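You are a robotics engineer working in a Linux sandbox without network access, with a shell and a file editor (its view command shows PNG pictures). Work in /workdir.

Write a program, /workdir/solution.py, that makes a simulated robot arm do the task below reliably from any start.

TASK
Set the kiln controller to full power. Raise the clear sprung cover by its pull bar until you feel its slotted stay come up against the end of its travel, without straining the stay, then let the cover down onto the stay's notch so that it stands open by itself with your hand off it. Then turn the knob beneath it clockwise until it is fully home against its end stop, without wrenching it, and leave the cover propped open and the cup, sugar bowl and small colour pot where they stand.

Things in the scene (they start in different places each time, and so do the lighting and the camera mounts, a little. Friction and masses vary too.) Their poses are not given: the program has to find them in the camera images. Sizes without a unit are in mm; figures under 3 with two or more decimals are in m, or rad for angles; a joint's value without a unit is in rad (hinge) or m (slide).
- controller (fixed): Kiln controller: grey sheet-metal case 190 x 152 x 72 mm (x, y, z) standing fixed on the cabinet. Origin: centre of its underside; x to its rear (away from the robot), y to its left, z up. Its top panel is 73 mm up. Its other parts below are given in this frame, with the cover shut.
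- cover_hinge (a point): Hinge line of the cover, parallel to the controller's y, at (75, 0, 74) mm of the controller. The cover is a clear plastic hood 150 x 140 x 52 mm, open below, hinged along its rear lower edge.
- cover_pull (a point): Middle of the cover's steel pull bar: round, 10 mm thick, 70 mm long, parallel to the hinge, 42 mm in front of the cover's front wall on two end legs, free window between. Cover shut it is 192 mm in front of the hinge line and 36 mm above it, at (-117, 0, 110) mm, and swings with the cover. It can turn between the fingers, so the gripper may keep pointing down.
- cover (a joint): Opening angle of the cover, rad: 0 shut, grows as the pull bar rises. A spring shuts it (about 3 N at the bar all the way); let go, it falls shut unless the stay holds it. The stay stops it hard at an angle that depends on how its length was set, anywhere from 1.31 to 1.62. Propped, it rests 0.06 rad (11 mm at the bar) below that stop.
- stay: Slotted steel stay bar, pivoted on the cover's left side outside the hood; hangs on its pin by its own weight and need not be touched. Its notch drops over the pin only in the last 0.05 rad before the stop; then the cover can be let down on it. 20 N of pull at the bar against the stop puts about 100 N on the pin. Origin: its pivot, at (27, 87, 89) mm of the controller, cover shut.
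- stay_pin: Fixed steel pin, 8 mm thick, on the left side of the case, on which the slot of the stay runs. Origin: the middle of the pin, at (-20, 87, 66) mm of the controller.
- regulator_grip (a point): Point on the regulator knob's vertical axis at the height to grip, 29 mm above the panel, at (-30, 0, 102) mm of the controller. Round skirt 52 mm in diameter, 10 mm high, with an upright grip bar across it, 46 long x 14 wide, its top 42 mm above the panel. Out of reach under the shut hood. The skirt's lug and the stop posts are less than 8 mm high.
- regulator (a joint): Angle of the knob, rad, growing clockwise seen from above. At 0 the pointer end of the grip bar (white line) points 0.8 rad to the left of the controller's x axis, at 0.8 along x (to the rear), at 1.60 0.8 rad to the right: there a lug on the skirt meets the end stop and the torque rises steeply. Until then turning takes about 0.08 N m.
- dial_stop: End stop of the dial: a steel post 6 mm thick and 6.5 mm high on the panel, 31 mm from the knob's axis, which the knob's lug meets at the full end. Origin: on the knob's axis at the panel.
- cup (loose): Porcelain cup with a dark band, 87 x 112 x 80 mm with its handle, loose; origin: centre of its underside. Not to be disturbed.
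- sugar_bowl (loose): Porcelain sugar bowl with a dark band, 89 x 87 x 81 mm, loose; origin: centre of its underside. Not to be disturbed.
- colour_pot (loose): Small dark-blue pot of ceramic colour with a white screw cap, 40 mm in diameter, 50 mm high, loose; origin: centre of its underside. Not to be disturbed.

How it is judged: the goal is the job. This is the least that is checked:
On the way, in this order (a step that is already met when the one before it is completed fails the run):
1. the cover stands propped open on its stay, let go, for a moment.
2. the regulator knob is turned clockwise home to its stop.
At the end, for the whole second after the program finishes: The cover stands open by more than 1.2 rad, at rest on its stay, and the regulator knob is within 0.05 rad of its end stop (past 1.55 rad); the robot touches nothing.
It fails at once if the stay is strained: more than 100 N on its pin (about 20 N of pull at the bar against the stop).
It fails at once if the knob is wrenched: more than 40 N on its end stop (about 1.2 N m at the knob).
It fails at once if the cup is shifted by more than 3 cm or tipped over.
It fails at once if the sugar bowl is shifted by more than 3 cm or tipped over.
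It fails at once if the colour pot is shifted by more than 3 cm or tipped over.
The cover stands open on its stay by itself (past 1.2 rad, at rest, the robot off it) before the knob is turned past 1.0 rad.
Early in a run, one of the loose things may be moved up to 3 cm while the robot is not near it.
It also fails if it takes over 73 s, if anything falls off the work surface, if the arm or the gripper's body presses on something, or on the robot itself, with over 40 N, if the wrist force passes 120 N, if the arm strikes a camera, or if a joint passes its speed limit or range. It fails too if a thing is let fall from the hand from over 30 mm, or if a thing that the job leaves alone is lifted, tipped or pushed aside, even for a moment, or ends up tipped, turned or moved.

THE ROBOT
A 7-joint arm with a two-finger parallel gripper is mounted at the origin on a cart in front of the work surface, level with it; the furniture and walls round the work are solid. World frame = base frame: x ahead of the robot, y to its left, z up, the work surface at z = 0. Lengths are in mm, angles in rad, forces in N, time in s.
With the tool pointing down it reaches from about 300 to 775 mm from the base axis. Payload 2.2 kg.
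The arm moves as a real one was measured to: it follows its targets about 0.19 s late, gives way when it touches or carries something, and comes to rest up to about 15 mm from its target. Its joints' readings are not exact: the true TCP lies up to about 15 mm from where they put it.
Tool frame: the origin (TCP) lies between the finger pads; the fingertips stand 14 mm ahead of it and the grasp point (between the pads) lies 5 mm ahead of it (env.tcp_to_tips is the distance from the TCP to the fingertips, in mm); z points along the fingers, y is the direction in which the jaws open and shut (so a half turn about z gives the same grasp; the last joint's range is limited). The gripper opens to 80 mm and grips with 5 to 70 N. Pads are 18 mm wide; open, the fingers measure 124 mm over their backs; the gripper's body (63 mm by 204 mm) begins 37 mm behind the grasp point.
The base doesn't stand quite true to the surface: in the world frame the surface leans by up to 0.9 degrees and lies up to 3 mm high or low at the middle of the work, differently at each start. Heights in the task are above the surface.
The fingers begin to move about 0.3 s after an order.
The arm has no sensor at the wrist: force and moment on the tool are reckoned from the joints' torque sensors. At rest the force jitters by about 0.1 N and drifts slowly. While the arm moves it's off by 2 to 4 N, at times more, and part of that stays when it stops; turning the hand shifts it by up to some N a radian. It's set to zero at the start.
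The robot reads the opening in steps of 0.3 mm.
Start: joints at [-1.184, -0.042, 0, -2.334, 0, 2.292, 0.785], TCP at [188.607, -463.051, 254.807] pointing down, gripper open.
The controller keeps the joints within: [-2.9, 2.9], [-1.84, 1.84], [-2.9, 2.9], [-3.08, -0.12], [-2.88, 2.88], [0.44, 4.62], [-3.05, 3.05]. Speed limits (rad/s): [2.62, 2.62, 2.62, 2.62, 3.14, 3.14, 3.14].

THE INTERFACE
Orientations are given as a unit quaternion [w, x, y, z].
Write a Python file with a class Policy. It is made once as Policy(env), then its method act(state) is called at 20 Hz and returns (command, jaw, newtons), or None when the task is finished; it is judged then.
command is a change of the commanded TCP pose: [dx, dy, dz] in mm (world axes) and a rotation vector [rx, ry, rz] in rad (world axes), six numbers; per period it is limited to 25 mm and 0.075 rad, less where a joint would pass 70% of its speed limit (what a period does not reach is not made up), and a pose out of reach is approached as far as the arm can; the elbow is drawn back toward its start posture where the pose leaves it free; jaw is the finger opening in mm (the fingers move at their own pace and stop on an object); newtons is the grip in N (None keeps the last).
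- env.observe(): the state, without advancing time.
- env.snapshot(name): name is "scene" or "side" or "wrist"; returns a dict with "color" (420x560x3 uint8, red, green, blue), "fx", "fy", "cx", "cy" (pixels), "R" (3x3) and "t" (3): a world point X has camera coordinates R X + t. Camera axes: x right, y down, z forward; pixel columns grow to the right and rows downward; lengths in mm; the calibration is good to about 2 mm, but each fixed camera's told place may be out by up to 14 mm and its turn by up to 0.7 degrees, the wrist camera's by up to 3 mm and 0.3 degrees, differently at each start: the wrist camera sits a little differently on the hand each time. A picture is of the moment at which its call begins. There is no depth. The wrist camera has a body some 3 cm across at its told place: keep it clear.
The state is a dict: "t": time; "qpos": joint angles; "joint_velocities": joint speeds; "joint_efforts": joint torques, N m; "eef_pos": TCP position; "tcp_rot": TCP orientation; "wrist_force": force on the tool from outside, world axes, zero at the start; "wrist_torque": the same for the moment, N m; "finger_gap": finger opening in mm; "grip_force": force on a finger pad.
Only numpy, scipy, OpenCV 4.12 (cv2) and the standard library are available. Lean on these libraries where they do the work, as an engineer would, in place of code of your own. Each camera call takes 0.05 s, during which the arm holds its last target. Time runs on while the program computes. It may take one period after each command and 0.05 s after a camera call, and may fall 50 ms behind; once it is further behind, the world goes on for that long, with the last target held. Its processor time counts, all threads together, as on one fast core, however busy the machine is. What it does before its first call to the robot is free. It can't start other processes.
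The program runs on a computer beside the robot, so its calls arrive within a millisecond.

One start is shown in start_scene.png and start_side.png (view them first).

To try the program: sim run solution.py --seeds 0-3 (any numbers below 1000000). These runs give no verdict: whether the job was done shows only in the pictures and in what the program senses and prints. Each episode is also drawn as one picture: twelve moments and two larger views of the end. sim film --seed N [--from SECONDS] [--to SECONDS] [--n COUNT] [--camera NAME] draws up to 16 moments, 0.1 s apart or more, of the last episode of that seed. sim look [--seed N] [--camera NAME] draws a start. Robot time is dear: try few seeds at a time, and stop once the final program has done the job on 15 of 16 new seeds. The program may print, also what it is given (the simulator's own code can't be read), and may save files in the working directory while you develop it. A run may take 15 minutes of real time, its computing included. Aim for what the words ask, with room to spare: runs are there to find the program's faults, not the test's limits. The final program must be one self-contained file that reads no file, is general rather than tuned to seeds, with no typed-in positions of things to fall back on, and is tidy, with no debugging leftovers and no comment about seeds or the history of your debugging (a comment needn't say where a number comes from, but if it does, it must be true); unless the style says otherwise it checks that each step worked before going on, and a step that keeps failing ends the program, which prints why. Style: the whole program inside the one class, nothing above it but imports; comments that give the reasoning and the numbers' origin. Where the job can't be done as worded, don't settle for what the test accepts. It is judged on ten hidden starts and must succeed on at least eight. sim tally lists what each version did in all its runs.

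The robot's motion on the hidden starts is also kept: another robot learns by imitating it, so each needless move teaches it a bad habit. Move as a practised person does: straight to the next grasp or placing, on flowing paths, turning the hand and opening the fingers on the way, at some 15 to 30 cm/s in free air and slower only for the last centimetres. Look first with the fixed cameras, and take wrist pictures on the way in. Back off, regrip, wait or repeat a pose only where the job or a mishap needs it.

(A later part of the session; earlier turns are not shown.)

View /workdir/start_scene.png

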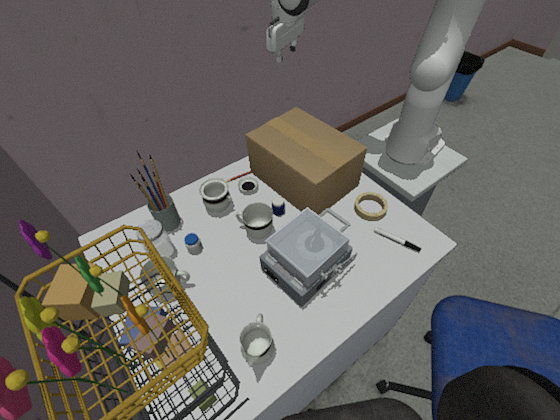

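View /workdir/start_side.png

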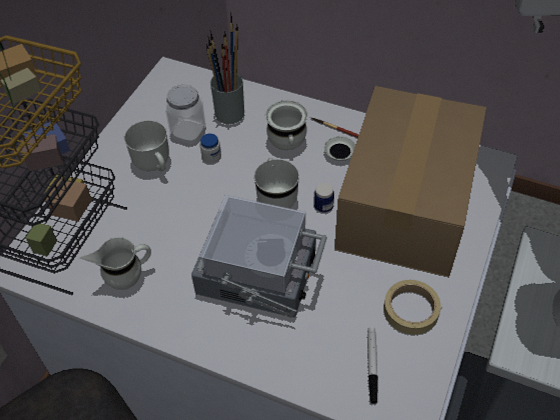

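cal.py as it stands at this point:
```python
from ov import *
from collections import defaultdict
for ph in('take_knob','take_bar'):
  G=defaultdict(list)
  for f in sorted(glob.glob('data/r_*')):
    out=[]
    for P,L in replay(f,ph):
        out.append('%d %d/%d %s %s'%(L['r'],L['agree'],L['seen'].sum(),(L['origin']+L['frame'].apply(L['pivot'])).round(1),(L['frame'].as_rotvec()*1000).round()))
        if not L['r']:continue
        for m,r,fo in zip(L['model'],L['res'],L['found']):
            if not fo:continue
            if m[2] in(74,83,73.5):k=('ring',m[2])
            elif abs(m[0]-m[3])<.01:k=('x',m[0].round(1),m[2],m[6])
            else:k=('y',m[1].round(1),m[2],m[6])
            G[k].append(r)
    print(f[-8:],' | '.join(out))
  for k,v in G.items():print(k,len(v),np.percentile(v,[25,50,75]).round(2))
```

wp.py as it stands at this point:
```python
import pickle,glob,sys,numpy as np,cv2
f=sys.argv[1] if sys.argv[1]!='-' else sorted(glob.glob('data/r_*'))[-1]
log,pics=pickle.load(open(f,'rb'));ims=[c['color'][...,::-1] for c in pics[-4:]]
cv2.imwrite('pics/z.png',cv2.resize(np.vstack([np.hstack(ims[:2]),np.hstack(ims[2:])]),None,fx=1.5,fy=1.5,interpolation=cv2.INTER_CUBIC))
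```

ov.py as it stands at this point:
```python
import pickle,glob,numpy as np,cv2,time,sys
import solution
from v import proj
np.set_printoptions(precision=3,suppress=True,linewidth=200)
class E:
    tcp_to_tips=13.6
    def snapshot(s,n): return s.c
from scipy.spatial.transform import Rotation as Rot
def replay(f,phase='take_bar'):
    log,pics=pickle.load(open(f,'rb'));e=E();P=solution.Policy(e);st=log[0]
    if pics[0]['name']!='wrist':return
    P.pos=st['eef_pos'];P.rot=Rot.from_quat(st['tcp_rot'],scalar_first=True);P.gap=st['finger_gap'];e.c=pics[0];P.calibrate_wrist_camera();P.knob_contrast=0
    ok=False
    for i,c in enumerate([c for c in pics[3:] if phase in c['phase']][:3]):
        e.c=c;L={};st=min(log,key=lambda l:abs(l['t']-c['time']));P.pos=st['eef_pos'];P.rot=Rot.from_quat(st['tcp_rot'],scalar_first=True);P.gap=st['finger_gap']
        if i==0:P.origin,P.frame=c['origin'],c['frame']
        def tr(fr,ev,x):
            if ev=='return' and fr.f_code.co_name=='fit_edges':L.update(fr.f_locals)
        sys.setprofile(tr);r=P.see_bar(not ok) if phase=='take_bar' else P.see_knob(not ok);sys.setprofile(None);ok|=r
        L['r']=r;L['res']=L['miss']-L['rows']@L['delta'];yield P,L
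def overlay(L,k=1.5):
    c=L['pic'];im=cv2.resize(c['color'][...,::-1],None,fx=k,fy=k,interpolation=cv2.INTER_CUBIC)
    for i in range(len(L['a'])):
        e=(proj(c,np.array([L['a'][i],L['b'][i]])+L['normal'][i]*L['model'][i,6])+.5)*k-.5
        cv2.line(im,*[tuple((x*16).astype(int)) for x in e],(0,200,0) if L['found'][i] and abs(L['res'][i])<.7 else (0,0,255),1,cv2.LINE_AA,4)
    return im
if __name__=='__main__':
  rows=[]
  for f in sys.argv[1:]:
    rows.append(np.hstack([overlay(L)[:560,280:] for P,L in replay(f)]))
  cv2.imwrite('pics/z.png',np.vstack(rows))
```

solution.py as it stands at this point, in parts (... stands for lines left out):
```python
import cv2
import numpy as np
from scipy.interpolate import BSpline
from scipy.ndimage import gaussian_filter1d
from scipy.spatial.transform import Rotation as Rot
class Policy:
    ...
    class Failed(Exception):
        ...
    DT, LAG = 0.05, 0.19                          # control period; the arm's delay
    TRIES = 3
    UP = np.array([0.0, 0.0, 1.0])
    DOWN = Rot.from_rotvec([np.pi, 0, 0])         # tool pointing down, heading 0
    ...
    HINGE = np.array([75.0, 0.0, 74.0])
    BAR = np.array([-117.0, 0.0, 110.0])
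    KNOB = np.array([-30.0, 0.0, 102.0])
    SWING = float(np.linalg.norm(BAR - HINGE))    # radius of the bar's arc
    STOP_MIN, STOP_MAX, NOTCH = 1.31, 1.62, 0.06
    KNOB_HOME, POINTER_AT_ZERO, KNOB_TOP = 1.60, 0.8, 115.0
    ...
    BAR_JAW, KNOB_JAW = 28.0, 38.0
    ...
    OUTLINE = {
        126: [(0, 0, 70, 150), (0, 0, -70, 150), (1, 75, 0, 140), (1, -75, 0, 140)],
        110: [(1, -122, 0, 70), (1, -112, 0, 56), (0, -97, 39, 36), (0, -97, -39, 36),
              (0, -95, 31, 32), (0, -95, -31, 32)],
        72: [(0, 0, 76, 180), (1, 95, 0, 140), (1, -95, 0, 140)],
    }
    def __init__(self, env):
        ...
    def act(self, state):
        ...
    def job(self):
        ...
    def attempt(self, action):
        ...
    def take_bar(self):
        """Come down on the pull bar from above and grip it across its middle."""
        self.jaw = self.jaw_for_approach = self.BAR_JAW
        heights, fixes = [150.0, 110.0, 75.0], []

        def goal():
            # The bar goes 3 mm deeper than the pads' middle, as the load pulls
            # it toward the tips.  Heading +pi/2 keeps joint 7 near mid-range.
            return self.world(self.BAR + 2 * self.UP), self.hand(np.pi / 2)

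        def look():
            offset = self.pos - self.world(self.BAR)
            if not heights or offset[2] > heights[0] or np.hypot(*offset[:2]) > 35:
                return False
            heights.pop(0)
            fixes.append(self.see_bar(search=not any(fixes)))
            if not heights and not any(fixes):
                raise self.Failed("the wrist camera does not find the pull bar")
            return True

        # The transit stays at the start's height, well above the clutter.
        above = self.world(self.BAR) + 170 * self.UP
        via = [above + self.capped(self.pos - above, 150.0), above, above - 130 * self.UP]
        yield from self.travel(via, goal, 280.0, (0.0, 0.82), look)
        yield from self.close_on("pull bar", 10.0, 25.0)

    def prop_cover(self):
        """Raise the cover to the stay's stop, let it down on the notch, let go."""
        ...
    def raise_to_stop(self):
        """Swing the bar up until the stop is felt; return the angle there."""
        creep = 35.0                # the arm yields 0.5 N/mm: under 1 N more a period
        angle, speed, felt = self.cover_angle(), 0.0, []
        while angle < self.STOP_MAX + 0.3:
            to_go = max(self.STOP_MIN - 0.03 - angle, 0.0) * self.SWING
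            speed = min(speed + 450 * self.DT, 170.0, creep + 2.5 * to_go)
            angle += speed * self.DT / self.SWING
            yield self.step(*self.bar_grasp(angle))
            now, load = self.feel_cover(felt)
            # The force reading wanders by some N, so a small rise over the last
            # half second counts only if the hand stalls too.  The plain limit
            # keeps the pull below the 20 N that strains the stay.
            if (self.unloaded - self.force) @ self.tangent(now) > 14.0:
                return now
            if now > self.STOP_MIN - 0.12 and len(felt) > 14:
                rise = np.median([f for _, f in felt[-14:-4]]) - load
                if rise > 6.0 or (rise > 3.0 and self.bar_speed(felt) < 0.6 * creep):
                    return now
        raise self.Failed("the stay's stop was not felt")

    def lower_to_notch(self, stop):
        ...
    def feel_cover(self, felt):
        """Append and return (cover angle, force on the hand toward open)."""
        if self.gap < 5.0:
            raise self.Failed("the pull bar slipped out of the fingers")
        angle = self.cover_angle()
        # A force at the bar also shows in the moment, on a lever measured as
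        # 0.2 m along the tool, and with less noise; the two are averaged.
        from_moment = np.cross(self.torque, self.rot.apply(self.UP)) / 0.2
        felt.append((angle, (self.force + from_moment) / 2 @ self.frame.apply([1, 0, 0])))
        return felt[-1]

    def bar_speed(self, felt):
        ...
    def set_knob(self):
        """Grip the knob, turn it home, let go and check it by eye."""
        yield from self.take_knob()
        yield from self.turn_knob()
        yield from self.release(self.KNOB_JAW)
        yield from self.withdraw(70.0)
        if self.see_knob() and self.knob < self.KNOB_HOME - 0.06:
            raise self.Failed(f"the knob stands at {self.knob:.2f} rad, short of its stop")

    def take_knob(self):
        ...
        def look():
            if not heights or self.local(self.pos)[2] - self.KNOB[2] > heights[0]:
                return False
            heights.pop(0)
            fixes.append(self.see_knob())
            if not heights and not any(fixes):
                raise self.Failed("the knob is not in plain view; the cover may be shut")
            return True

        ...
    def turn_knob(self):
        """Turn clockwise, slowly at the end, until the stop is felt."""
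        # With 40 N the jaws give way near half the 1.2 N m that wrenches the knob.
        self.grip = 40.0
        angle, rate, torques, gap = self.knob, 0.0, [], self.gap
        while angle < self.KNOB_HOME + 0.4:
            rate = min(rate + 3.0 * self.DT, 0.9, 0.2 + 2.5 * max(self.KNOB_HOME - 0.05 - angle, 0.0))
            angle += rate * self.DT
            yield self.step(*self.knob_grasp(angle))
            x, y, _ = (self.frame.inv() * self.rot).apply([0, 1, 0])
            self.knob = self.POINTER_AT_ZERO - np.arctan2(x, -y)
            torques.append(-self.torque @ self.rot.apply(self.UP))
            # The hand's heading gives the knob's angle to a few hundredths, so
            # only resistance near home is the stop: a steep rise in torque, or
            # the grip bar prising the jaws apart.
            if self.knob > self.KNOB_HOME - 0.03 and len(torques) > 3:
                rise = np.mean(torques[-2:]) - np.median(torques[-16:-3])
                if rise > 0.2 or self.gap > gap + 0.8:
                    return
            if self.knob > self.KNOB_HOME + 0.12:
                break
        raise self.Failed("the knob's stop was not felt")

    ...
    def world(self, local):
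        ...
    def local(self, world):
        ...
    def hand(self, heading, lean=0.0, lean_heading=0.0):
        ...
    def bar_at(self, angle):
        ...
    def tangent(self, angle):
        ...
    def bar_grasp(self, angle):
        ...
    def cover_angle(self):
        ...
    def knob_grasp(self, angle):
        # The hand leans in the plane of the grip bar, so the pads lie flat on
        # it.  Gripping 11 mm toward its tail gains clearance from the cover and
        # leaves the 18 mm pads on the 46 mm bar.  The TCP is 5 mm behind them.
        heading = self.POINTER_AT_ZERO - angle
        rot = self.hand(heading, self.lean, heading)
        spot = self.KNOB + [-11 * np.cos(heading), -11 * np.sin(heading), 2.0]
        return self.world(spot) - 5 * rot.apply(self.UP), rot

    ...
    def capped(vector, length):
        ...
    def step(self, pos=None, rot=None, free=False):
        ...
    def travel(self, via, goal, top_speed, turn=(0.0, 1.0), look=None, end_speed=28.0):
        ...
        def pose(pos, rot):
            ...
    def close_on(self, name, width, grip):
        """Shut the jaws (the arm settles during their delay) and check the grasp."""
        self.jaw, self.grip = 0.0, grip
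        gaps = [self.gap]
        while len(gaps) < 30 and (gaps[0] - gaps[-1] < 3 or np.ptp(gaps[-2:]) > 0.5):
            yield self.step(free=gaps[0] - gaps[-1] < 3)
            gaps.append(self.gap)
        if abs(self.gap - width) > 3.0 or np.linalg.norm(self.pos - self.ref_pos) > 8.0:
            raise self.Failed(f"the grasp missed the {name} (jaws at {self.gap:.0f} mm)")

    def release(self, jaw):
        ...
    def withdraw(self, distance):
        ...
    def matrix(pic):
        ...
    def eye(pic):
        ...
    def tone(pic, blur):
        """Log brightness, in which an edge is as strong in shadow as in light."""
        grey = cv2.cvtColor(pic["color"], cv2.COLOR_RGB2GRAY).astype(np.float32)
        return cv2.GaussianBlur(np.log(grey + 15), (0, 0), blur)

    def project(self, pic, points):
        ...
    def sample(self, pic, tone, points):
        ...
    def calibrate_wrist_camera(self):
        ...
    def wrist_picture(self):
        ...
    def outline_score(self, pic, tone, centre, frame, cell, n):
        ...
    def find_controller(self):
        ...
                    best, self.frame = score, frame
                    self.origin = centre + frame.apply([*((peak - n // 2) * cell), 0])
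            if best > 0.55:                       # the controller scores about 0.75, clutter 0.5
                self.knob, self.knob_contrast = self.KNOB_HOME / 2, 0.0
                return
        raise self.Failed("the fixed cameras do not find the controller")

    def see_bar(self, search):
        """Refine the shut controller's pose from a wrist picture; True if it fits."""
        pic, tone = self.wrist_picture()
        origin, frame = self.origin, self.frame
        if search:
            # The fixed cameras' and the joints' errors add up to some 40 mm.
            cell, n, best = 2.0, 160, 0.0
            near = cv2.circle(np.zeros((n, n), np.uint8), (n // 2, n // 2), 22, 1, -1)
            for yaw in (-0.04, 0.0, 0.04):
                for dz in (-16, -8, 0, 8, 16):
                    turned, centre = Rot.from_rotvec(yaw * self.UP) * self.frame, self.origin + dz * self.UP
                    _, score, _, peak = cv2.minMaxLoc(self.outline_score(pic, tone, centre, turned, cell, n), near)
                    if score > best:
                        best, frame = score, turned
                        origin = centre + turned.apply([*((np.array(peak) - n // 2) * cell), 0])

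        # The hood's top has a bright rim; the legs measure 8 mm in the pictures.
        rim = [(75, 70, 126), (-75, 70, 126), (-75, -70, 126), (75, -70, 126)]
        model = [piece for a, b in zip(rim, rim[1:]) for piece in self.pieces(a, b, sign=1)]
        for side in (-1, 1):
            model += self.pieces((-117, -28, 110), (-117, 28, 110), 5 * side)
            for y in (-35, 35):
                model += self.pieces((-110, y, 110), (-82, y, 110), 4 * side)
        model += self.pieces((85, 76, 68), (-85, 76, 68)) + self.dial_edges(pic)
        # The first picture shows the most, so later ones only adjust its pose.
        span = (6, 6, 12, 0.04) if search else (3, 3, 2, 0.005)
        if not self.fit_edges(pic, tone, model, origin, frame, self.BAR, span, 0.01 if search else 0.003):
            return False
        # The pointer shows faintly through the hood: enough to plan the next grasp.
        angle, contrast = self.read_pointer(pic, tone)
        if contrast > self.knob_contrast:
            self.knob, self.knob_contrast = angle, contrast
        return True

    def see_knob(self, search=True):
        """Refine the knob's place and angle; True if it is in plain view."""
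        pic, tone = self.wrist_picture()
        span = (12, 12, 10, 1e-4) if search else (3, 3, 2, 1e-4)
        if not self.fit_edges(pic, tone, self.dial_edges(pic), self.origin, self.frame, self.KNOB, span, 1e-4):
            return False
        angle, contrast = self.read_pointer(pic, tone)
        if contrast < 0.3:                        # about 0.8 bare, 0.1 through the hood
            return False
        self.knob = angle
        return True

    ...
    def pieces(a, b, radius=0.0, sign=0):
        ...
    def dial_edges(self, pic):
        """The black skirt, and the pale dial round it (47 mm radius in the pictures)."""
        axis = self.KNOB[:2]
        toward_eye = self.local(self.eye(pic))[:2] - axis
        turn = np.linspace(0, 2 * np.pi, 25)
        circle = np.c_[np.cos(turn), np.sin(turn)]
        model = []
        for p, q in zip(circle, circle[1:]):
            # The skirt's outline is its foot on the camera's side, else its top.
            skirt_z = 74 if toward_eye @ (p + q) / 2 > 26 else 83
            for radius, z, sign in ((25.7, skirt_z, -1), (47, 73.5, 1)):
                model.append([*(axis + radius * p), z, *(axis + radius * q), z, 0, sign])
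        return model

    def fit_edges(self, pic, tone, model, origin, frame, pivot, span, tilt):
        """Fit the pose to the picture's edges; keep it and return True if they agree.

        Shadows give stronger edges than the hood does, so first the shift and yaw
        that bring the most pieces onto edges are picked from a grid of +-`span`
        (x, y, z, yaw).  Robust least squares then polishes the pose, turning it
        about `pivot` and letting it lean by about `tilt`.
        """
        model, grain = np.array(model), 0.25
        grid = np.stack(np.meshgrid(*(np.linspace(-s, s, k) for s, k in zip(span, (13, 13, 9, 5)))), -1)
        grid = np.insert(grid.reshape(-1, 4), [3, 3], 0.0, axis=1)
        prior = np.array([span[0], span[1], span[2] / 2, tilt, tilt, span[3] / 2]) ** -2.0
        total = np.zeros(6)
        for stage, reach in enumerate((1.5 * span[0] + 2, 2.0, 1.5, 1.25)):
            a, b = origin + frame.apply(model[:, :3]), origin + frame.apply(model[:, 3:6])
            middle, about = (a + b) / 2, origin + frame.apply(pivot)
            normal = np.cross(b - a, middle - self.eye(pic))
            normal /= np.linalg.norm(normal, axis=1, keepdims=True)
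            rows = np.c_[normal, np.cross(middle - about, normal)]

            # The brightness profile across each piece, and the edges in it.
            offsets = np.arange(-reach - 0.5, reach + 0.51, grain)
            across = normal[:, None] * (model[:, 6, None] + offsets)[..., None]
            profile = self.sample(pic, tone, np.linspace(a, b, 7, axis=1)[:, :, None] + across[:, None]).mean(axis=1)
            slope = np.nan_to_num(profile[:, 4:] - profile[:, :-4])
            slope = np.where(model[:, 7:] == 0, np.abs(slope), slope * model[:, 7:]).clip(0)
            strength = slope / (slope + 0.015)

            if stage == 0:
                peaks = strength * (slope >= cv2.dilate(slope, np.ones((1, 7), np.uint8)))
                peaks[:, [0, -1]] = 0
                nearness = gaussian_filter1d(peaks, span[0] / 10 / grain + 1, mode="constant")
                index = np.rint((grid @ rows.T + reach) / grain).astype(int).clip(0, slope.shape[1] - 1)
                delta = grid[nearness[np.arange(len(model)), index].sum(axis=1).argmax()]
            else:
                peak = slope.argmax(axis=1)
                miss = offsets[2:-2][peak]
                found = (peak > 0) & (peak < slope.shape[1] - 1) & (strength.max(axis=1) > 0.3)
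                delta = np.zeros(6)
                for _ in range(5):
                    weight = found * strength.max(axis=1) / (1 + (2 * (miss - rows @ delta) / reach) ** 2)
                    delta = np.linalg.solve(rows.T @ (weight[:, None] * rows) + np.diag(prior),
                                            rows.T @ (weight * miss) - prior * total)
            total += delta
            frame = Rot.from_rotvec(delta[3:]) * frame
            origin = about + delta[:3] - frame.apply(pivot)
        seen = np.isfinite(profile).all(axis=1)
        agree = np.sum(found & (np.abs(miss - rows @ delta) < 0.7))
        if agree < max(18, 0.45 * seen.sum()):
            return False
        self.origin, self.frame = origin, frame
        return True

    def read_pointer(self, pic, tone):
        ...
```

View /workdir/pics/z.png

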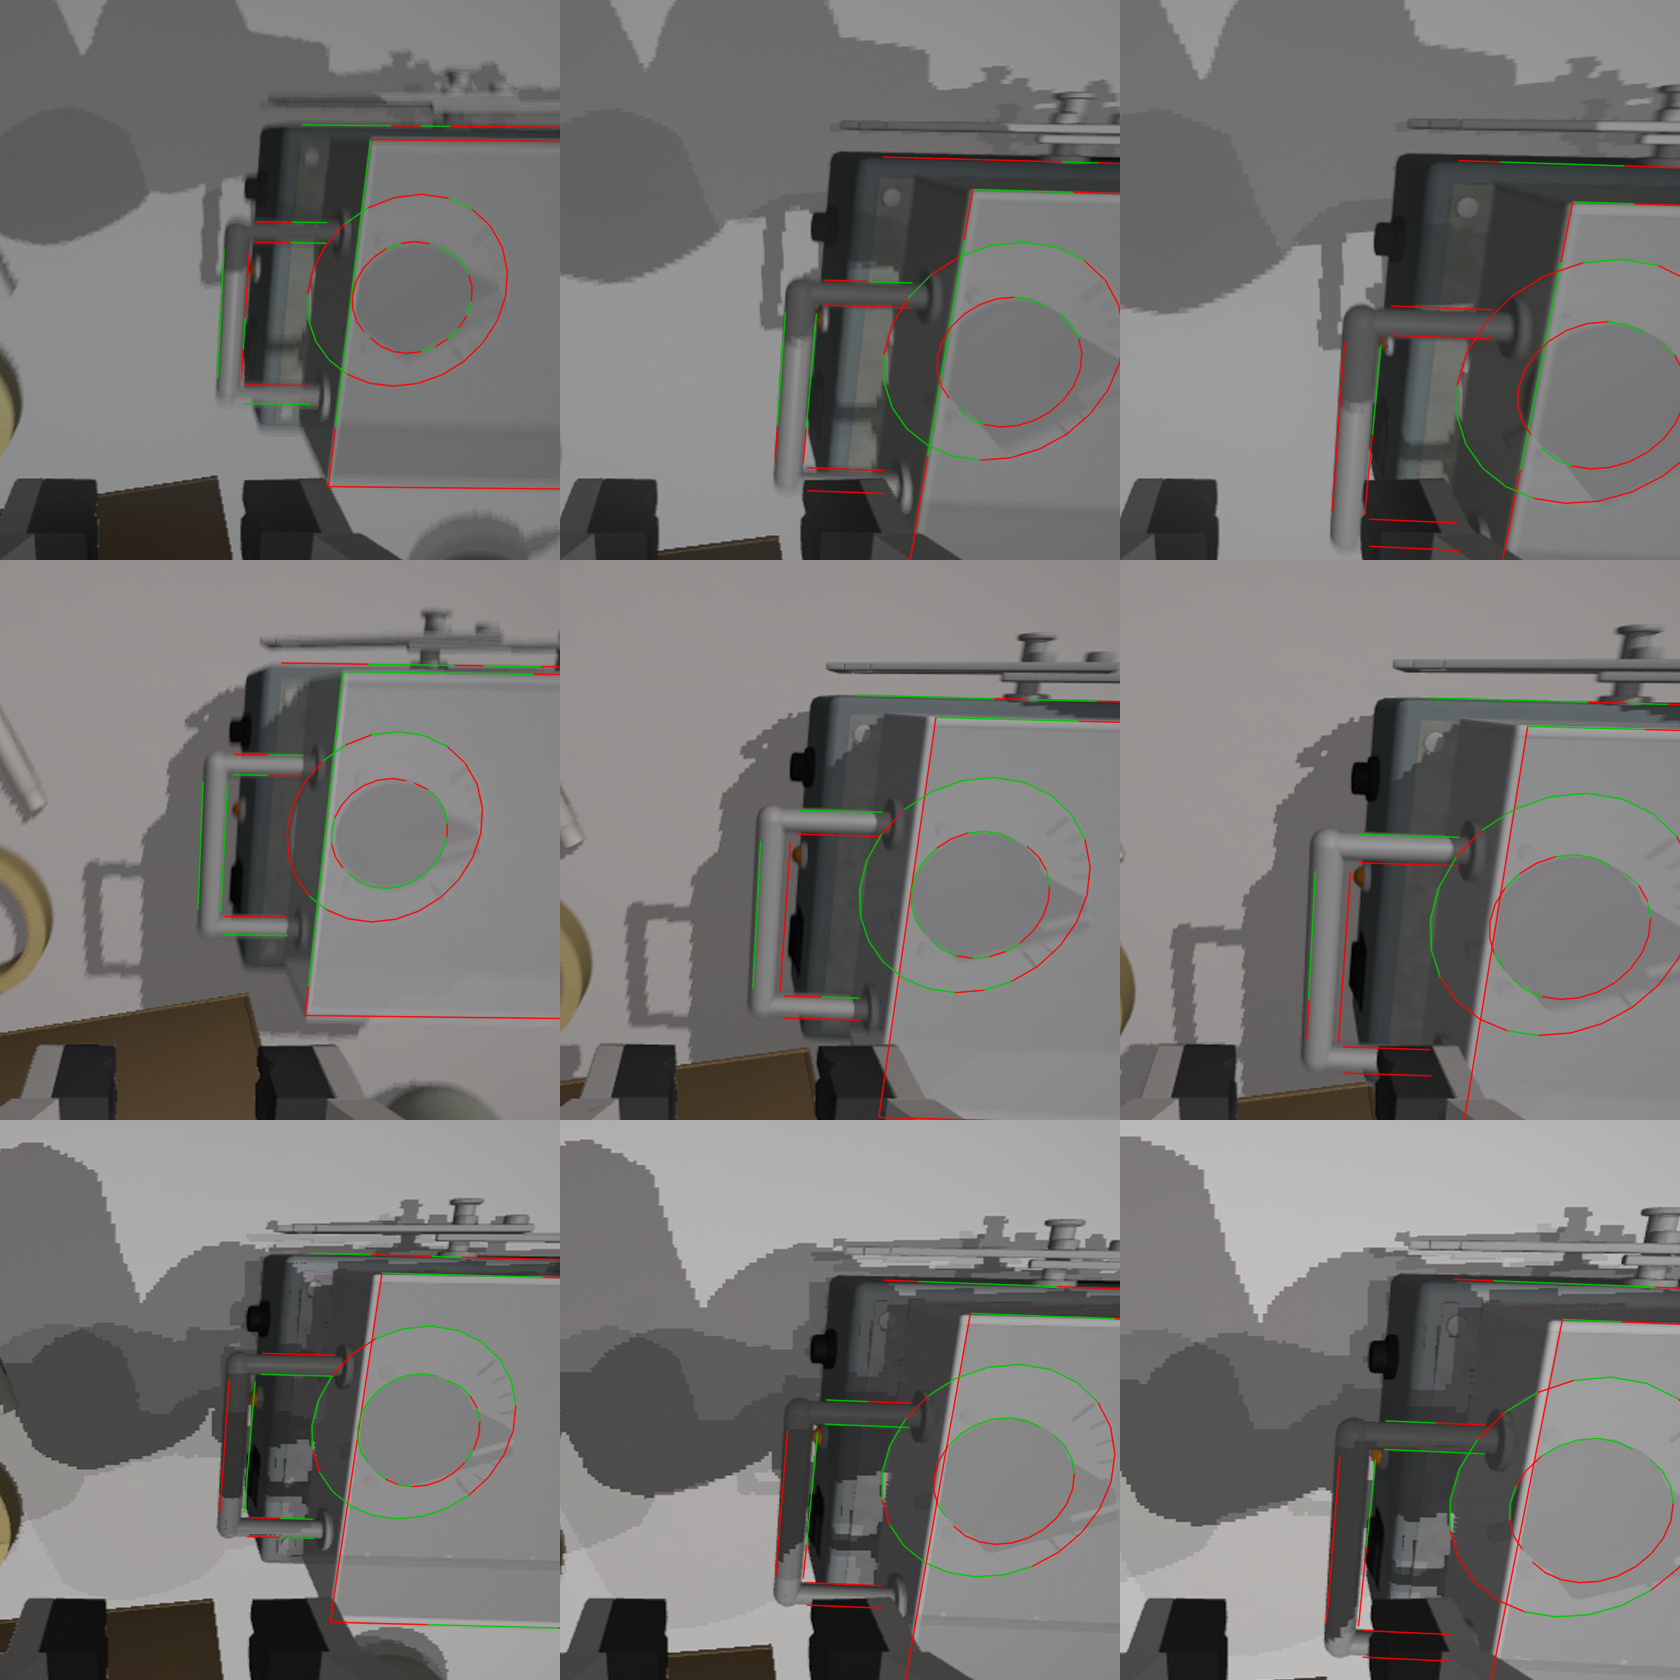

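```bash
cd /workdir; python3 - <<'E'
s=open('solution.py').read()
s=s.replace("return cv2.GaussianBlur(np.log(grey + 15), (0, 0), blur)","return np.log(cv2.GaussianBlur(grey, (0, 0), blur) + 15)")
s=s.replace('''            profile = self.sample(pic, tone, np.linspace(a, b, 7, axis=1)[:, :, None] + across[:, None]).mean(axis=1)
            slope = np.nan_to_num(profile[:, 4:] - profile[:, :-4])
''','''            profile = self.sample(pic, tone, np.linspace(a, b, 7, axis=1)[:, :, None] + across[:, None])
            profile = np.exp(profile).mean(axis=1)     # the log would pull edges toward the dark
            slope = np.nan_to_num((profile[:, 4:] - profile[:, :-4]) / profile.mean(axis=1, keepdims=True))
''')
open('solution.py','w').write(s)
E
python3 cal.py | grep -v "pkl $"; python3 - <<'E'
from ov import *
log,pics,est=pickle.load(open(sorted(glob.glob('data/p1_*'))[-1],'rb'))
e=E();P=solution.Policy(e);P.mount=np.zeros(3);P.origin=est[0];P.frame=Rot.from_rotvec([0,0,est[1]]);P.knob_contrast=0
c=e.c=pics[3];st=c['st'];P.pos=st['eef_pos'];P.rot=Rot.from_quat(st['tcp_rot'],scalar_first=True);P.gap=30
print(P.see_bar(True),P.world(P.BAR),P.frame.as_rotvec(),P.local(P.eye(c)))
k=14
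def crop(x0,y0,z):
    X,Y=np.meshgrid(np.arange(x0-20,x0+20,1/k),np.arange(y0+20,y0-20,-1/k))
    uv=P.project(c,P.world(np.c_[X.ravel(),Y.ravel(),0*X.ravel()+z])).reshape(*X.shape,2)
    im=cv2.convertScaleAbs(cv2.remap(c['color'][...,::-1].copy(),uv,None,cv2.INTER_CUBIC),alpha=1.8,beta=-60)
    for d in range(0,40,5):im[::7,d*k]=im[d*k,::7]=(0,0,255) if d==20 else (255,100,0)
    return im
cv2.imwrite('pics/z.png',np.vstack([np.hstack([crop(-75,70,126),crop(-117,35,110),crop(-117,-35,110)]),np.hstack([crop(-20,-70,126),crop(-30,26,78),crop(-75,76,69)])]))
E
```

View /workdir/pics/z.png

```text
1442.pkl 1 45/48 [543.1 131.3 105.6] [-3. -7. 52.] | 1 43/48 [542.7 132.  105.6] [-3. -7. 52.] | 1 33/41 [542.5 132.4 105.5] [-3. -7. 52.]
1443.pkl 1 47/48 [583.1 169.6 107.9] [  4. -16. -43.] | 1 47/48 [582.3 170.4 107.9] [  4. -16. -43.] | 1 36/40 [581.8 171.  107.6] [  4. -16. -43.]
1444.pkl 1 46/48 [589.8 153.1 107.3] [  -7.  -20. -105.] | 1 45/48 [588.8 154.1 107.2] [  -7.  -20. -105.] | 1 40/42 [588.3 154.8 106.8] [  -7.  -20. -105.]
1441.pkl 1 46/48 [552.4 138.8 106.4] [   1.  -16. -106.] | 1 47/48 [551.3 140.  106. ] [   1.  -16. -106.] | 1 40/41 [550.5 140.9 105.6] [   1.  -16. -106.]
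('ring', np.float64(83.0)) 259 [0.02 0.25 0.49]
('ring', np.float64(73.5)) 260 [-0.24 -0.01  0.01]
('ring', np.float64(74.0)) 8 [-0.23 -0.23  0.01]
1442.pkl 1 57/90 [456.4 124.4 112.4] [ -2. -14.  48.] | 1 48/74 [455.8 126.  113.2] [ -2. -17.  48.] | 1 39/61 [455.2 126.8 113.5] [ -2. -18.  49.]
1443.pkl 1 55/88 [495.3 171.  114.1] [  1. -17. -50.] | 1 55/79 [494.4 172.  114.3] [  1. -18. -49.] | 1 42/64 [493.3 172.9 114.4] [  1. -19. -49.]
1444.pkl 1 69/86 [502.4 160.2 116.7] [  -5.  -12. -107.] | 1 48/70 [501.8 161.5 116.7] [  -5.  -13. -107.] | 1 44/58 [501.1 162.5 116.5] [  -5.  -14. -107.]
1441.pkl 1 55/85 [468.  143.4 115.2] [ -1. -14. -97.] | 1 42/65 [466.8 144.4 115.4] [ -2. -15. -97.] | 1 28/47 [465.5 145.3 115.5] [ -2. -15. -97.]
1608.pkl 1 66/88 [481.9 138.2 120.7] [ -4.  -9. -18.] | 1 58/77 [481.1 139.5 121.1] [ -4. -11. -17.] | 1 41/59 [480.2 140.7 120.8] [ -4. -11. -17.]
1611.pkl 1 53/86 [486.3 177.9 119.6] [  2. -11. -80.] | 1 35/71 [485.1 179.  119.5] [  2. -11. -80.] | 1 30/54 [484.5 179.7 119.3] [  2. -11. -80.]
1615.pkl 1 50/82 [498.3 121.5 118.7] [ -0.  -3. 119.] | 1 42/67 [497.6 121.8 118.2] [ -1.  -3. 119.] | 1 29/53 [497.1 122.2 117.7] [ -2.  -3. 119.]
1612.pkl 1 55/89 [472.8 162.3 115.3] [ -5. -16. 109.] | 1 65/81 [471.8 163.2 115.3] [ -5. -17. 109.] | 1 47/65 [470.8 164.3 115.1] [ -5. -18. 110.]
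1641.pkl 1 60/84 [502.8 137.  117. ] [  1. -12. -93.] | 1 49/73 [502.4 137.7 116.9] [  1. -12. -93.] | 1 36/55 [501.5 138.6 116.6] [  0. -13. -92.]
1644.pkl 1 47/93 [462.1 161.9 108. ] [  -6.   -5. -134.] | 1 46/77 [462.1 161.4 108.5] [  -6.   -5. -134.] | 1 33/61 [460.9 162.2 108.8] [  -6.   -5. -134.]
1652.pkl 1 55/88 [467.3 184.6 118.6] [ -6.  -3. -79.] | 1 47/75 [466.6 186.1 118.9] [ -6.  -3. -79.] | 1 36/60 [464.7 187.2 119.1] [ -6.  -4. -79.]
1660.pkl 1 61/85 [498.8 174.1 118.7] [  1. -12. -57.] | 1 49/69 [497.9 175.  118.7] [  0. -13. -57.] | 1 35/54 [497.  175.9 118.5] [  0. -14. -57.]
1673.pkl 1 66/88 [495.5 120.6 115.9] [ -9. -16. 137.] | 1 55/71 [495.  122.  116.3] [ -9. -18. 137.] | 1 45/62 [494.3 122.7 116. ] [ -9. -18. 138.]
1681.pkl 0 38/89 [490.4 180.4 113.2] [  -5.   -5. -124.] | 1 32/68 [489.2 181.3 112. ] [   1.  -11. -135.] | 1 29/53 [488.6 181.4 111.9] [   1.  -11. -134.]
('y', np.float64(70.0), np.float64(126.0), np.float64(0.0)) 120 [-0.24 -0.05  0.02]
('x', np.float64(-75.0), np.float64(126.0), np.float64(0.0)) 198 [-0.38 -0.25 -0.17]
('y', np.float64(-70.0), np.float64(126.0), np.float64(0.0)) 31 [-0.29 -0.02  0.25]
('x', np.float64(-117.0), np.float64(110.0), np.float64(-5.0)) 103 [-0.04  0.15  0.28]
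('y', np.float64(-35.0), np.float64(110.0), np.float64(-4.0)) 15 [0.38 0.48 0.63]
('x', np.float64(-117.0), np.float64(110.0), np.float64(5.0)) 115 [0.03 0.23 0.32]
('y', np.float64(-35.0), np.float64(110.0), np.float64(4.0)) 16 [-0.2   0.08  0.26]
('y', np.float64(35.0), np.float64(110.0), np.float64(4.0)) 78 [-0.34 -0.14  0.16]
('y', np.float64(76.0), np.float64(68.0), np.float64(0.0)) 244 [-0.25 -0.01  0.08]
('ring', np.float64(73.5)) 725 [-0.24 -0.    0.24]
('ring', np.float64(83.0)) 248 [-0.01  0.42  0.72]
('ring', np.float64(74.0)) 339 [0.23 0.47 0.67]
('y', np.float64(35.0), np.float64(110.0), np.float64(-4.0)) 40 [0.26 0.52 0.75]
True [479.852 152.748 116.739] [-0.003 -0.008  0.169] [-131.932   80.407  311.959]
```

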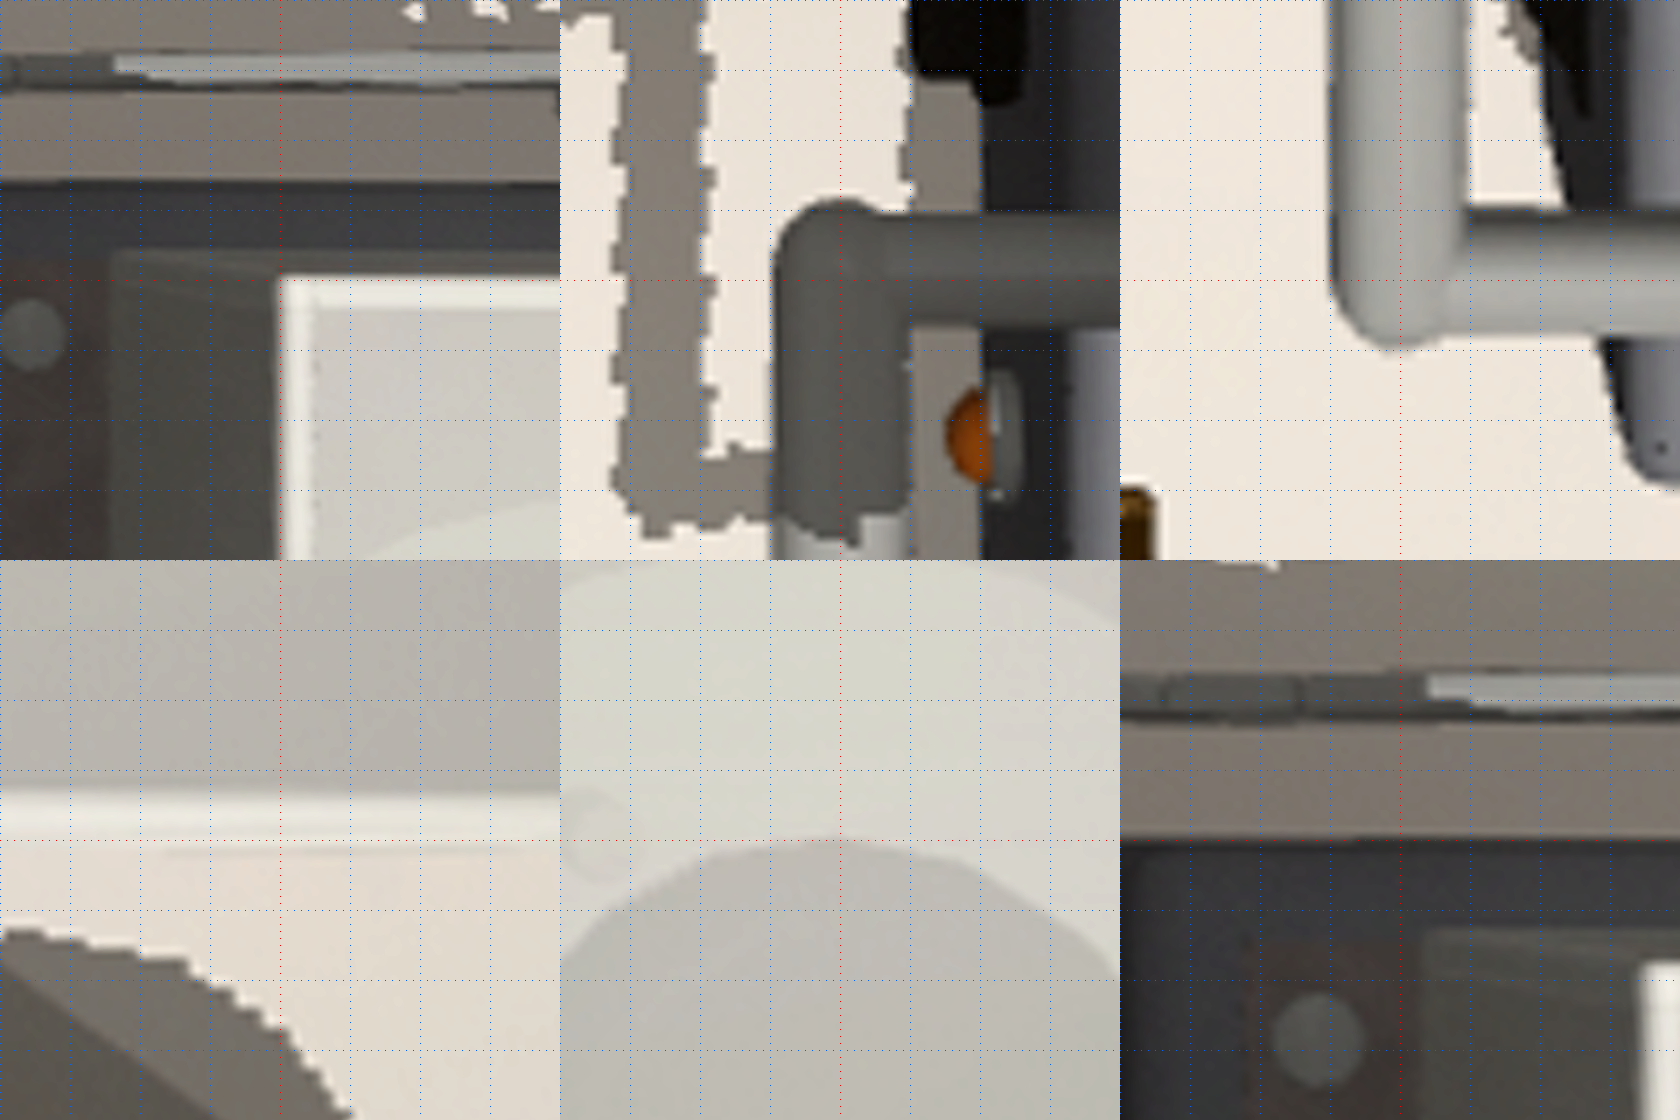

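```bash
cd /workdir; cp solution.py s_v2.py; cat > tune.py <<'E'
import ov,types,itertools,glob,numpy as np
src=open('s_v2.py').read()
files=sorted(glob.glob('data/r_*'))[1:]
def test(name,reps,verbose=False):
    s=src
    for a,b in reps:
        assert a in s,a;s=s.replace(a,b)
    m=types.ModuleType('m');exec(s,m.__dict__);ov.solution=m
    Z=[];A=[];fails=0
    for f in files:
        z=[];a=[]
        for P,L in ov.replay(f):
            k=(L['model'][:,2]>100)&L['seen'];a.append(np.mean((L['found']&(abs(L['res'])<.7))[k]));fails+=not L['r']
            z.append((L['origin']+L['frame'].apply(L['pivot']))[2])
        Z.append(z);A.append(a)
    Z=np.array(Z);A=np.array(A);print(name,'fails',fails,'top agree',A.mean(0).round(2),A.min(0).round(2),'dz',np.abs(Z-np.median(Z,1)[:,None]).mean(0).round(2),np.ptp(Z,axis=1).max().round(1));print('    ',Z[:,0].round(1))
ind=[("if search else (3, 3, 2, 0.005)","if 1 else 0"),("0.01 if search else 0.003","0.01")]
st=lambda v:[("slope + 0.015","slope + %g"%v),("strength.max(axis=1) > 0.3","slope.max(axis=1) > 0.006")]
re=[("+ 2, 2.0, 1.5, 1.25)","+ 2, 3.0, 2.5, 2.0, 1.5, 1.25)")]
ln=[("strength = slope /","strength = np.linalg.norm(b - a, axis=1)[:, None] / 13 * slope /")]
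tl=[("0.01)","0.015)")]
test('base',ind)
test('ln',ind+st(.015)+ln)
test('ln re',ind+st(.015)+ln+re)
test('ln .04',ind+st(.04)+ln)
test('ln re .04',ind+st(.04)+ln+re)
test('ln re .1',ind+st(.1)+ln+re)
test('ln re .04 tilt',ind+st(.04)+ln+re+tl)
E
python3 tune.py
```

```text
base fails 1 top agree [0.71 0.84 0.88] [0.44 0.65 0.67] dz [0.59 0.3  0.59] 4.0
     [112.4 114.1 116.7 115.2 120.7 119.6 118.7 115.3 117.  108.  118.6 118.7 115.9 113.2]
ln fails 3 top agree [0.7  0.85 0.84] [0.44 0.67 0.6 ] dz [0.63 0.22 2.82] 32.0
     [112.1 114.1 116.8 115.7 121.3 117.  118.8 115.3 117.3 108.1 118.6 119.5 115.8 113.6]
ln re fails 4 top agree [0.72 0.85 0.85] [0.44 0.56 0.61] dz [0.74 0.16 2.7 ] 31.6
     [112.3 114.2 116.7 115.8 121.2 117.9 118.8 115.4 117.2 105.2 117.4 119.5 115.4 113.2]
ln .04 fails 7 top agree [0.72 0.85 0.84] [0.48 0.71 0.5 ] dz [0.78 0.22 4.03] 30.5
     [112.  113.7 116.8 109.4 120.9 116.2 118.6 114.5 117.4 108.  117.5 119.5 116.1 113.2]
ln re .04 fails 4 top agree [0.7  0.86 0.85] [0.44 0.73 0.5 ] dz [0.84 0.25 2.49] 29.8
     [111.8 113.6 116.8 115.6 121.2 116.4 118.7 114.7 117.3 104.8 117.5 119.5 114.3 113.2]
ln re .1 fails 14 top agree [0.7  0.85 0.8 ] [0.44 0.63 0.39] dz [1.3  0.33 3.53] 26.1
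     [111.9 113.5 116.8 113.9 121.2 116.1 118.8 113.8 117.4 104.2 116.9 119.5 113.5 112.8]
ln re .04 tilt fails 4 top agree [0.75 0.84 0.84] [0.5  0.67 0.43] dz [0.63 0.52 2.47] 30.8
     [112.1 113.8 116.3 116.  120.6 116.8 118.6 114.6 117.3 104.9 116.7 119.3 114.5 113.9]
```

```bash
cd /workdir; python3 - <<'E'
s=open('solution.py').read()
def R(a,b):
    global s
    assert s.count(a)==1,a;s=s.replace(a,b)
R("heights, fixes = [150.0, 110.0, 75.0], []","heights, fixes = [145.0, 105.0, 70.0], []")
R("self.see_bar(search=not any(fixes))","self.see_bar(sum(fixes))")
R("fixes.append(self.see_knob())","fixes.append(self.see_knob(sum(fixes)))")
R("if self.see_knob() and","if self.see_knob(0) and")
R('''    def see_bar(self, search):
        """Refine the shut controller's pose from a wrist picture; True if it fits."""''','''    def see_bar(self, fixes):
        """Refine the shut controller's pose after `fixes` good pictures; True if it fits."""''')
R("        if search:\n","        if not fixes:\n")
R('''        # The first picture shows the most, so later ones only adjust its pose.
        span = (6, 6, 12, 0.04) if search else (3, 3, 2, 0.005)
        if not self.fit_edges(pic, tone, model, origin, frame, self.BAR, span, 0.01 if search else 0.003):''','''        # The first picture may be blurred by the motion, so the second is fitted
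        # freely too.  The last shows too little to do more than adjust.
        span, tilt = ((6, 6, 12, 0.04), 0.01) if fixes < 2 else ((3, 3, 2, 0.005), 0.003)
        if not self.fit_edges(pic, tone, model, origin, frame, self.BAR, span, tilt):''')
R('''    def see_knob(self, search=True):
        """Refine the knob's place and angle; True if it is in plain view."""''','''    def see_knob(self, fixes):
        """Refine the knob's place and angle after `fixes` good pictures; True if in plain view."""''')
R("span = (12, 12, 10, 1e-4) if search else (3, 3, 2, 1e-4)","# Circles say nothing about yaw or lean, so those stay as they are.\n        span = (12, 12, 10, 1e-4) if fixes < 2 else (3, 3, 2, 1e-4)")
R("0.45 * seen","0.4 * seen")
R("(25.7, skirt_z, -1)","(25.5, skirt_z, -1)")
R('"""The black skirt, and the pale dial round it (47 mm radius in the pictures)."""','"""The black skirt and the pale dial round it, with the radii the pictures show."""')
R('''        # The transit stays at the start's height, well above the clutter.
        above = self.world(self.BAR) + 170 * self.UP
        via = [above + self.capped(self.pos - above, 150.0), above, above - 130 * self.UP]''','''        # The transit stays well above the clutter and rounds into a plumb descent
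        # before the first picture, which sideways motion would blur.
        above = self.world(self.BAR) + 190 * self.UP
        via = [above + self.capped(self.pos - above, 150.0), above, above - 100 * self.UP]''')
R('''            # The bar goes 3 mm deeper than the pads' middle, as the load pulls
            # it toward the tips.  Heading +pi/2 keeps joint 7 near mid-range.
            return self.world(self.BAR + 2 * self.UP), self.hand(np.pi / 2)''','''            # The bar belongs 5 mm below the TCP, and the arm ends a descent some
            # 3 mm low.  Heading +pi/2 keeps joint 7 near the middle of its range.
            return self.world(self.BAR + 5 * self.UP), self.hand(np.pi / 2)''')
R("-11 * np.sin(heading), 2.0]","-11 * np.sin(heading), 4.0]")
R("leaves the 18 mm pads on the 46 mm bar.  The TCP is 5 mm behind them.","leaves the 18 mm pads on the 46 mm bar.  The TCP is 5 mm behind them, and\n        # is aimed 4 mm high, as the arm ends a descent that much low.")
R('''        gaps = [self.gap]
        while len(gaps) < 30 and (gaps[0] - gaps[-1] < 3 or np.ptp(gaps[-2:]) > 0.5):
            yield self.step(free=gaps[0] - gaps[-1] < 3)
            gaps.append(self.gap)
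        if abs(self.gap - width) > 3.0 or np.linalg.norm(self.pos - self.ref_pos) > 8.0:''','''        aim, gaps = self.ref_pos, [self.gap]
        while len(gaps) < 30 and gaps[0] - self.gap < 3:
            yield self.step(free=True)
            gaps.append(self.gap)
        # Just before the pads touch, take the arm's rest offset as the trim: from
        # here on a reference at the measured position means no push on the thing.
        self.ref_pos, self.trim[:3] = self.pos, self.sent_pos - self.pos
        while len(gaps) < 30 and gaps[-2] - self.gap > 0.5:
            yield self.step()
            gaps.append(self.gap)
        if abs(self.gap - width) > 3.0 or np.linalg.norm(self.pos - aim) > 10.0:''')
R('''        angle = self.cover_angle()
        # A force''','''        angle = self.cover_angle()
        # The arm sags as it reaches out, so the true arc is not quite the planned
        # one.  Moving the plan toward the hand keeps it from fighting the hinge.
        self.hold += 0.08 * (self.pos - self.bar_grasp(angle)[0])
        # A force''')
R('"""Append and return (cover angle, force on the hand toward open)."""','"""Append and return (cover angle, rearward force on the hand)."""')
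R('''        angle, rate, torques, gap = self.knob, 0.0, [], self.gap
''','''        angle, rate, torques, gap = self.knob, 0.0, [], self.gap
        self.origin = self.origin + self.pos - self.knob_grasp(angle)[0]   # where the grasp found it
''')
R("170.0, creep","160.0, creep")
open('solution.py','w').write(s)
s=open('ov.py').read()
s=s.replace("P.see_bar(not ok)","P.see_bar(ok)").replace("P.see_knob(not ok)","P.see_knob(ok)").replace("ok|=r","ok+=r")
open('ov.py','w').write(s)
E
python3 cal.py | grep "pkl ." ; sim run dbg.py --seeds 11,15,7,2 | grep -v drawn
```

```text
1442.pkl 1 46/48 [543.1 131.3 105.9] [-3. -7. 52.] | 1 46/48 [542.6 132.  105.9] [-3. -7. 52.] | 1 37/41 [542.4 132.4 105.8] [-3. -7. 52.]
1443.pkl 1 47/48 [583.  169.6 108.4] [  4. -16. -43.] | 1 47/48 [582.3 170.4 108.2] [  4. -16. -43.] | 1 36/40 [581.7 171.  108. ] [  4. -16. -43.]
1444.pkl 1 46/48 [589.8 153.2 107.6] [  -7.  -20. -105.] | 1 46/48 [588.8 154.2 107.4] [  -7.  -20. -105.] | 1 41/42 [588.3 154.9 107. ] [  -7.  -20. -105.]
1441.pkl 1 46/48 [552.3 138.8 106.8] [   1.  -16. -106.] | 1 47/48 [551.3 140.  106.2] [   1.  -16. -106.] | 1 40/41 [550.5 140.9 105.9] [   1.  -16. -106.]
1442.pkl 1 64/90 [456.5 124.4 112.5] [ -2. -18.  48.] | 1 59/74 [455.4 125.7 113.6] [ -3. -27.  54.] | 1 44/60 [454.9 126.6 113.4] [ -3. -28.  54.]
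1443.pkl 1 61/88 [495.2 171.  114.2] [  1. -17. -50.] | 1 57/78 [494.1 172.2 114.4] [  3. -25. -50.] | 1 46/64 [493.3 173.  114.2] [  3. -25. -50.]
1444.pkl 1 70/86 [502.4 160.2 116.9] [  -4.  -12. -107.] | 1 52/70 [501.8 161.5 116.3] [  -4.  -17. -107.] | 1 45/58 [501.1 162.5 116.1] [  -4.  -17. -106.]
1441.pkl 1 59/85 [467.8 143.5 115.6] [ -1. -14. -97.] | 1 42/65 [466.7 144.5 115.5] [ -3. -18. -97.] | 1 31/47 [465.4 145.4 115.4] [ -3. -18. -97.]
1608.pkl 1 69/88 [481.7 138.1 121. ] [ -4.  -9. -17.] | 1 59/77 [481.  139.5 121.4] [ -3. -12. -16.] | 1 42/59 [480.1 140.6 121. ] [ -3. -12. -16.]
1611.pkl 1 52/87 [486.2 177.9 119.5] [  3. -10. -80.] | 1 49/71 [484.8 177.9 118.3] [ -2. -21. -64.] | 1 40/58 [483.9 178.7 118. ] [ -2. -22. -64.]
1615.pkl 1 53/82 [498.3 121.5 118.7] [ -1.  -3. 118.] | 1 45/67 [498.4 121.6 115.7] [ -8.  -8. 116.] | 1 32/53 [497.9 122.  115.4] [ -8.  -8. 116.]
1612.pkl 1 58/89 [472.8 162.4 115.2] [ -5. -15. 109.] | 1 64/80 [471.7 162.8 115.3] [ -7. -20. 115.] | 1 48/65 [470.8 164.  115. ] [ -7. -20. 115.]
1641.pkl 1 59/84 [502.7 137.  117.1] [  1. -12. -93.] | 1 54/73 [502.5 137.2 116.3] [ -3. -14. -88.] | 1 39/55 [501.6 138.2 116.2] [ -3. -14. -88.]
1644.pkl 1 45/93 [462.1 162.  108.3] [  -6.   -6. -134.] | 1 57/77 [460.3 161.6 109.8] [  -9.  -21. -128.] | 1 39/60 [459.2 162.3 109.6] [  -9.  -22. -128.]
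1652.pkl 1 69/88 [466.  184.5 117.3] [ -6. -20. -76.] | 1 58/75 [465.1 186.  116.9] [ -7. -27. -76.] | 1 42/60 [464.4 186.8 116.6] [ -7. -27. -76.]
1660.pkl 1 64/85 [498.8 174.1 118.8] [  1. -10. -57.] | 1 52/69 [497.9 175.2 118.4] [ -0. -17. -59.] | 1 42/54 [497.1 176.1 118.1] [ -0. -18. -59.]
1673.pkl 1 73/88 [495.5 120.5 116. ] [ -8. -15. 138.] | 1 58/71 [494.9 121.8 116.2] [ -9. -21. 141.] | 1 44/62 [494.5 122.5 115.7] [-10. -22. 141.]
1681.pkl 1 42/89 [490.5 180.2 113.2] [  -5.   -8. -121.] | 1 37/68 [488.8 180.2 113.6] [  -5.  -16. -117.] | 1 35/51 [488.3 180.7 113.5] [  -5.  -16. -117.]
seed 11: ran (17.92 s, 0.17 s of it while the program computed)
  peaks (forces smoothed over 0.04 s; joint_speed as a share of its limit): {'wrist_N': 9.62, 'joint_speed': 0.46}
  printed:
     mount -0.3 coarse [454. 167. 110.] -0.12
     fit 3.48 True 63 87 [460.9 160.7 110.3] [-0.008 -0.017 -0.128] ptr 0.49 0.03
     fit 3.62 True 63 74 [460.  161.5 109.2] [-0.01  -0.027 -0.128] ptr 0.55 0.04
     fit 3.83 True 41 59 [459.3 162.3 109.1] [-0.01  -0.028 -0.128] ptr 1.78 0.00
     grip 5.08 s gap 9.2 [ 0.3 -3.5  1.3]
     stop 8.28 s 1.397
     notch 8.88 s True drop 0.076
     fit 11.38 True 46 48 [544.5 155.8 101.5] [-0.01  -0.028 -0.128] ptr 0.48 0.78
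     fit 11.68 True 46 48 [543.1 157.4 100.6] [-0.01  -0.028 -0.128] ptr 0.47 0.90
     fit 11.88 True 38 41 [542.6 157.4 100.3] [-0.01  -0.028 -0.128] ptr 0.46 1.00
     grip 13.12 s gap 13.9 [ 0.7 -0.2 -0.2]
     home 15.38 s 1.609 gap 13.9
     fit 16.57 True 30 30 [543.5 158.7 101.6] [-0.01  -0.028 -0.128] ptr 1.61 1.11
    Done at 16.6 s: cover propped at 1.32 rad, knob seen at 1.61 rad
    /workdir/data/r_1799214891_1913.pkl
seed 15: ran (18.76 s, 0.21 s of it while the program computed)
  peaks (forces smoothed over 0.04 s; joint_speed as a share of its limit): {'wrist_N': 9.53, 'joint_speed': 0.4}
  printed:
     mount -3.6 coarse [471. 195. 110.] -0.12
     fit 3.51 True 45 86 [489.6 177.6 115.4] [-0.    -0.008 -0.096] ptr 1.03 0.01
     fit 3.66 True 40 74 [488.8 178.9 114.1] [-0.001 -0.013 -0.106] ptr 0.25 0.02
     fit 3.86 True 34 56 [488.6 179.5 114.5] [-0.001 -0.013 -0.106] ptr -0.15 0.00
     grip 5.16 s gap 9.2 [ 0.4 -3.6  1.3]
     stop 8.91 s 1.509
     notch 9.81 s True drop 0.084
     fit 11.96 True 46 48 [576.2 170.9 106. ] [-0.001 -0.013 -0.106] ptr 0.24 0.46
     fit 12.21 True 47 48 [575.2 172.1 106. ] [-0.001 -0.013 -0.106] ptr 0.22 0.55
     fit 12.41 True 37 42 [574.8 172.9 105.9] [-0.001 -0.013 -0.106] ptr 0.20 0.58
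     grip 13.66 s gap 13.9 [ 0.4 -1.6 -0.2]
     home 16.21 s 1.629 gap 13.9
     fit 17.41 True 31 33 [574.4 172.5 108.1] [-0.001 -0.013 -0.106] ptr 1.62 0.69
    Done at 17.4 s: cover propped at 1.43 rad, knob seen at 1.62 rad
    /workdir/data/r_1799214898_1915.pkl
seed 7: ran (18.32 s, 0.12 s of it while the program computed)
  peaks (forces smoothed over 0.04 s; joint_speed as a share of its limit): {'wrist_N': 9.37, 'joint_speed': 0.43}
  printed:
     mount -1.8 coarse [468. 195. 110.] -0.06
     fit 3.48 True 51 83 [486.5 178.5 120.2] [ 0.002 -0.005 -0.085] ptr 0.44 0.06
     fit 3.62 True 45 68 [484.4 177.8 119. ] [-0.001 -0.017 -0.059] ptr 0.48 0.07
     fit 3.77 True 37 57 [483.4 178.4 119. ] [-0.001 -0.018 -0.059] ptr -0.15 0.00
     grip 5.22 s gap 9.2 [ 0.2 -2.6  1. ]
     stop 8.57 s 1.430
     notch 9.32 s True drop 0.078
     fit 11.72 True 46 48 [571.1 175.3 111.3] [-0.001 -0.018 -0.059] ptr 0.48 0.70
     fit 11.97 True 44 48 [570.2 176.2 111.2] [-0.001 -0.018 -0.059] ptr 0.45 0.84
     fit 12.22 True 40 41 [569.5 176.9 110.8] [-0.001 -0.018 -0.059] ptr 0.47 0.93
     grip 13.47 s gap 13.9 [ 0.2  0.  -0.1]
     home 15.78 s 1.626 gap 13.9
     fit 16.98 True 30 30 [570.3 176.6 109.8] [-0.001 -0.018 -0.059] ptr 1.60 0.93
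    Done at 17.0 s: cover propped at 1.35 rad, knob seen at 1.60 rad
    /workdir/data/r_1799214892_1916.pkl
seed 2: ran (18.77 s, 0.17 s of it while the program computed)
  peaks (forces smoothed over 0.04 s; joint_speed as a share of its limit): {'wrist_N': 9.48, 'joint_speed': 0.43}
  printed:
     mount -0.6 coarse [462. 167. 110.] -0.06
     fit 3.52 True 56 79 [467.8 142.7 115.8] [-0.003 -0.012 -0.087] ptr 0.41 0.05
     fit 3.67 True 47 65 [466.4 144.2 116.4] [-0.003 -0.014 -0.091] ptr 0.46 0.05
     fit 3.83 True 35 56 [465.7 144.8 116.1] [-0.003 -0.014 -0.091] ptr -0.08 0.00
     grip 5.17 s gap 9.2 [ 0.2 -2.8  1.3]
     stop 9.03 s 1.519
     notch 9.82 s True drop 0.086
     fit 12.18 True 46 48 [552.5 138.9 106.8] [-0.003 -0.014 -0.091] ptr 0.45 0.75
     fit 12.47 True 47 48 [551.3 140.2 106.2] [-0.003 -0.014 -0.091] ptr 0.44 0.88
     fit 12.68 True 41 42 [550.7 140.9 106. ] [-0.003 -0.014 -0.091] ptr 0.42 0.96
     grip 13.93 s gap 13.9 [ 0.4 -1.7 -0.2]
     home 16.23 s 1.625 gap 13.9
     fit 17.43 True 33 33 [551.  142.8 105.9] [-0.003 -0.014 -0.091] ptr 1.62 1.10
    Done at 17.4 s: cover propped at 1.43 rad, knob seen at 1.62 rad
    /workdir/data/r_1799214894_1918.pkl
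4 run
```

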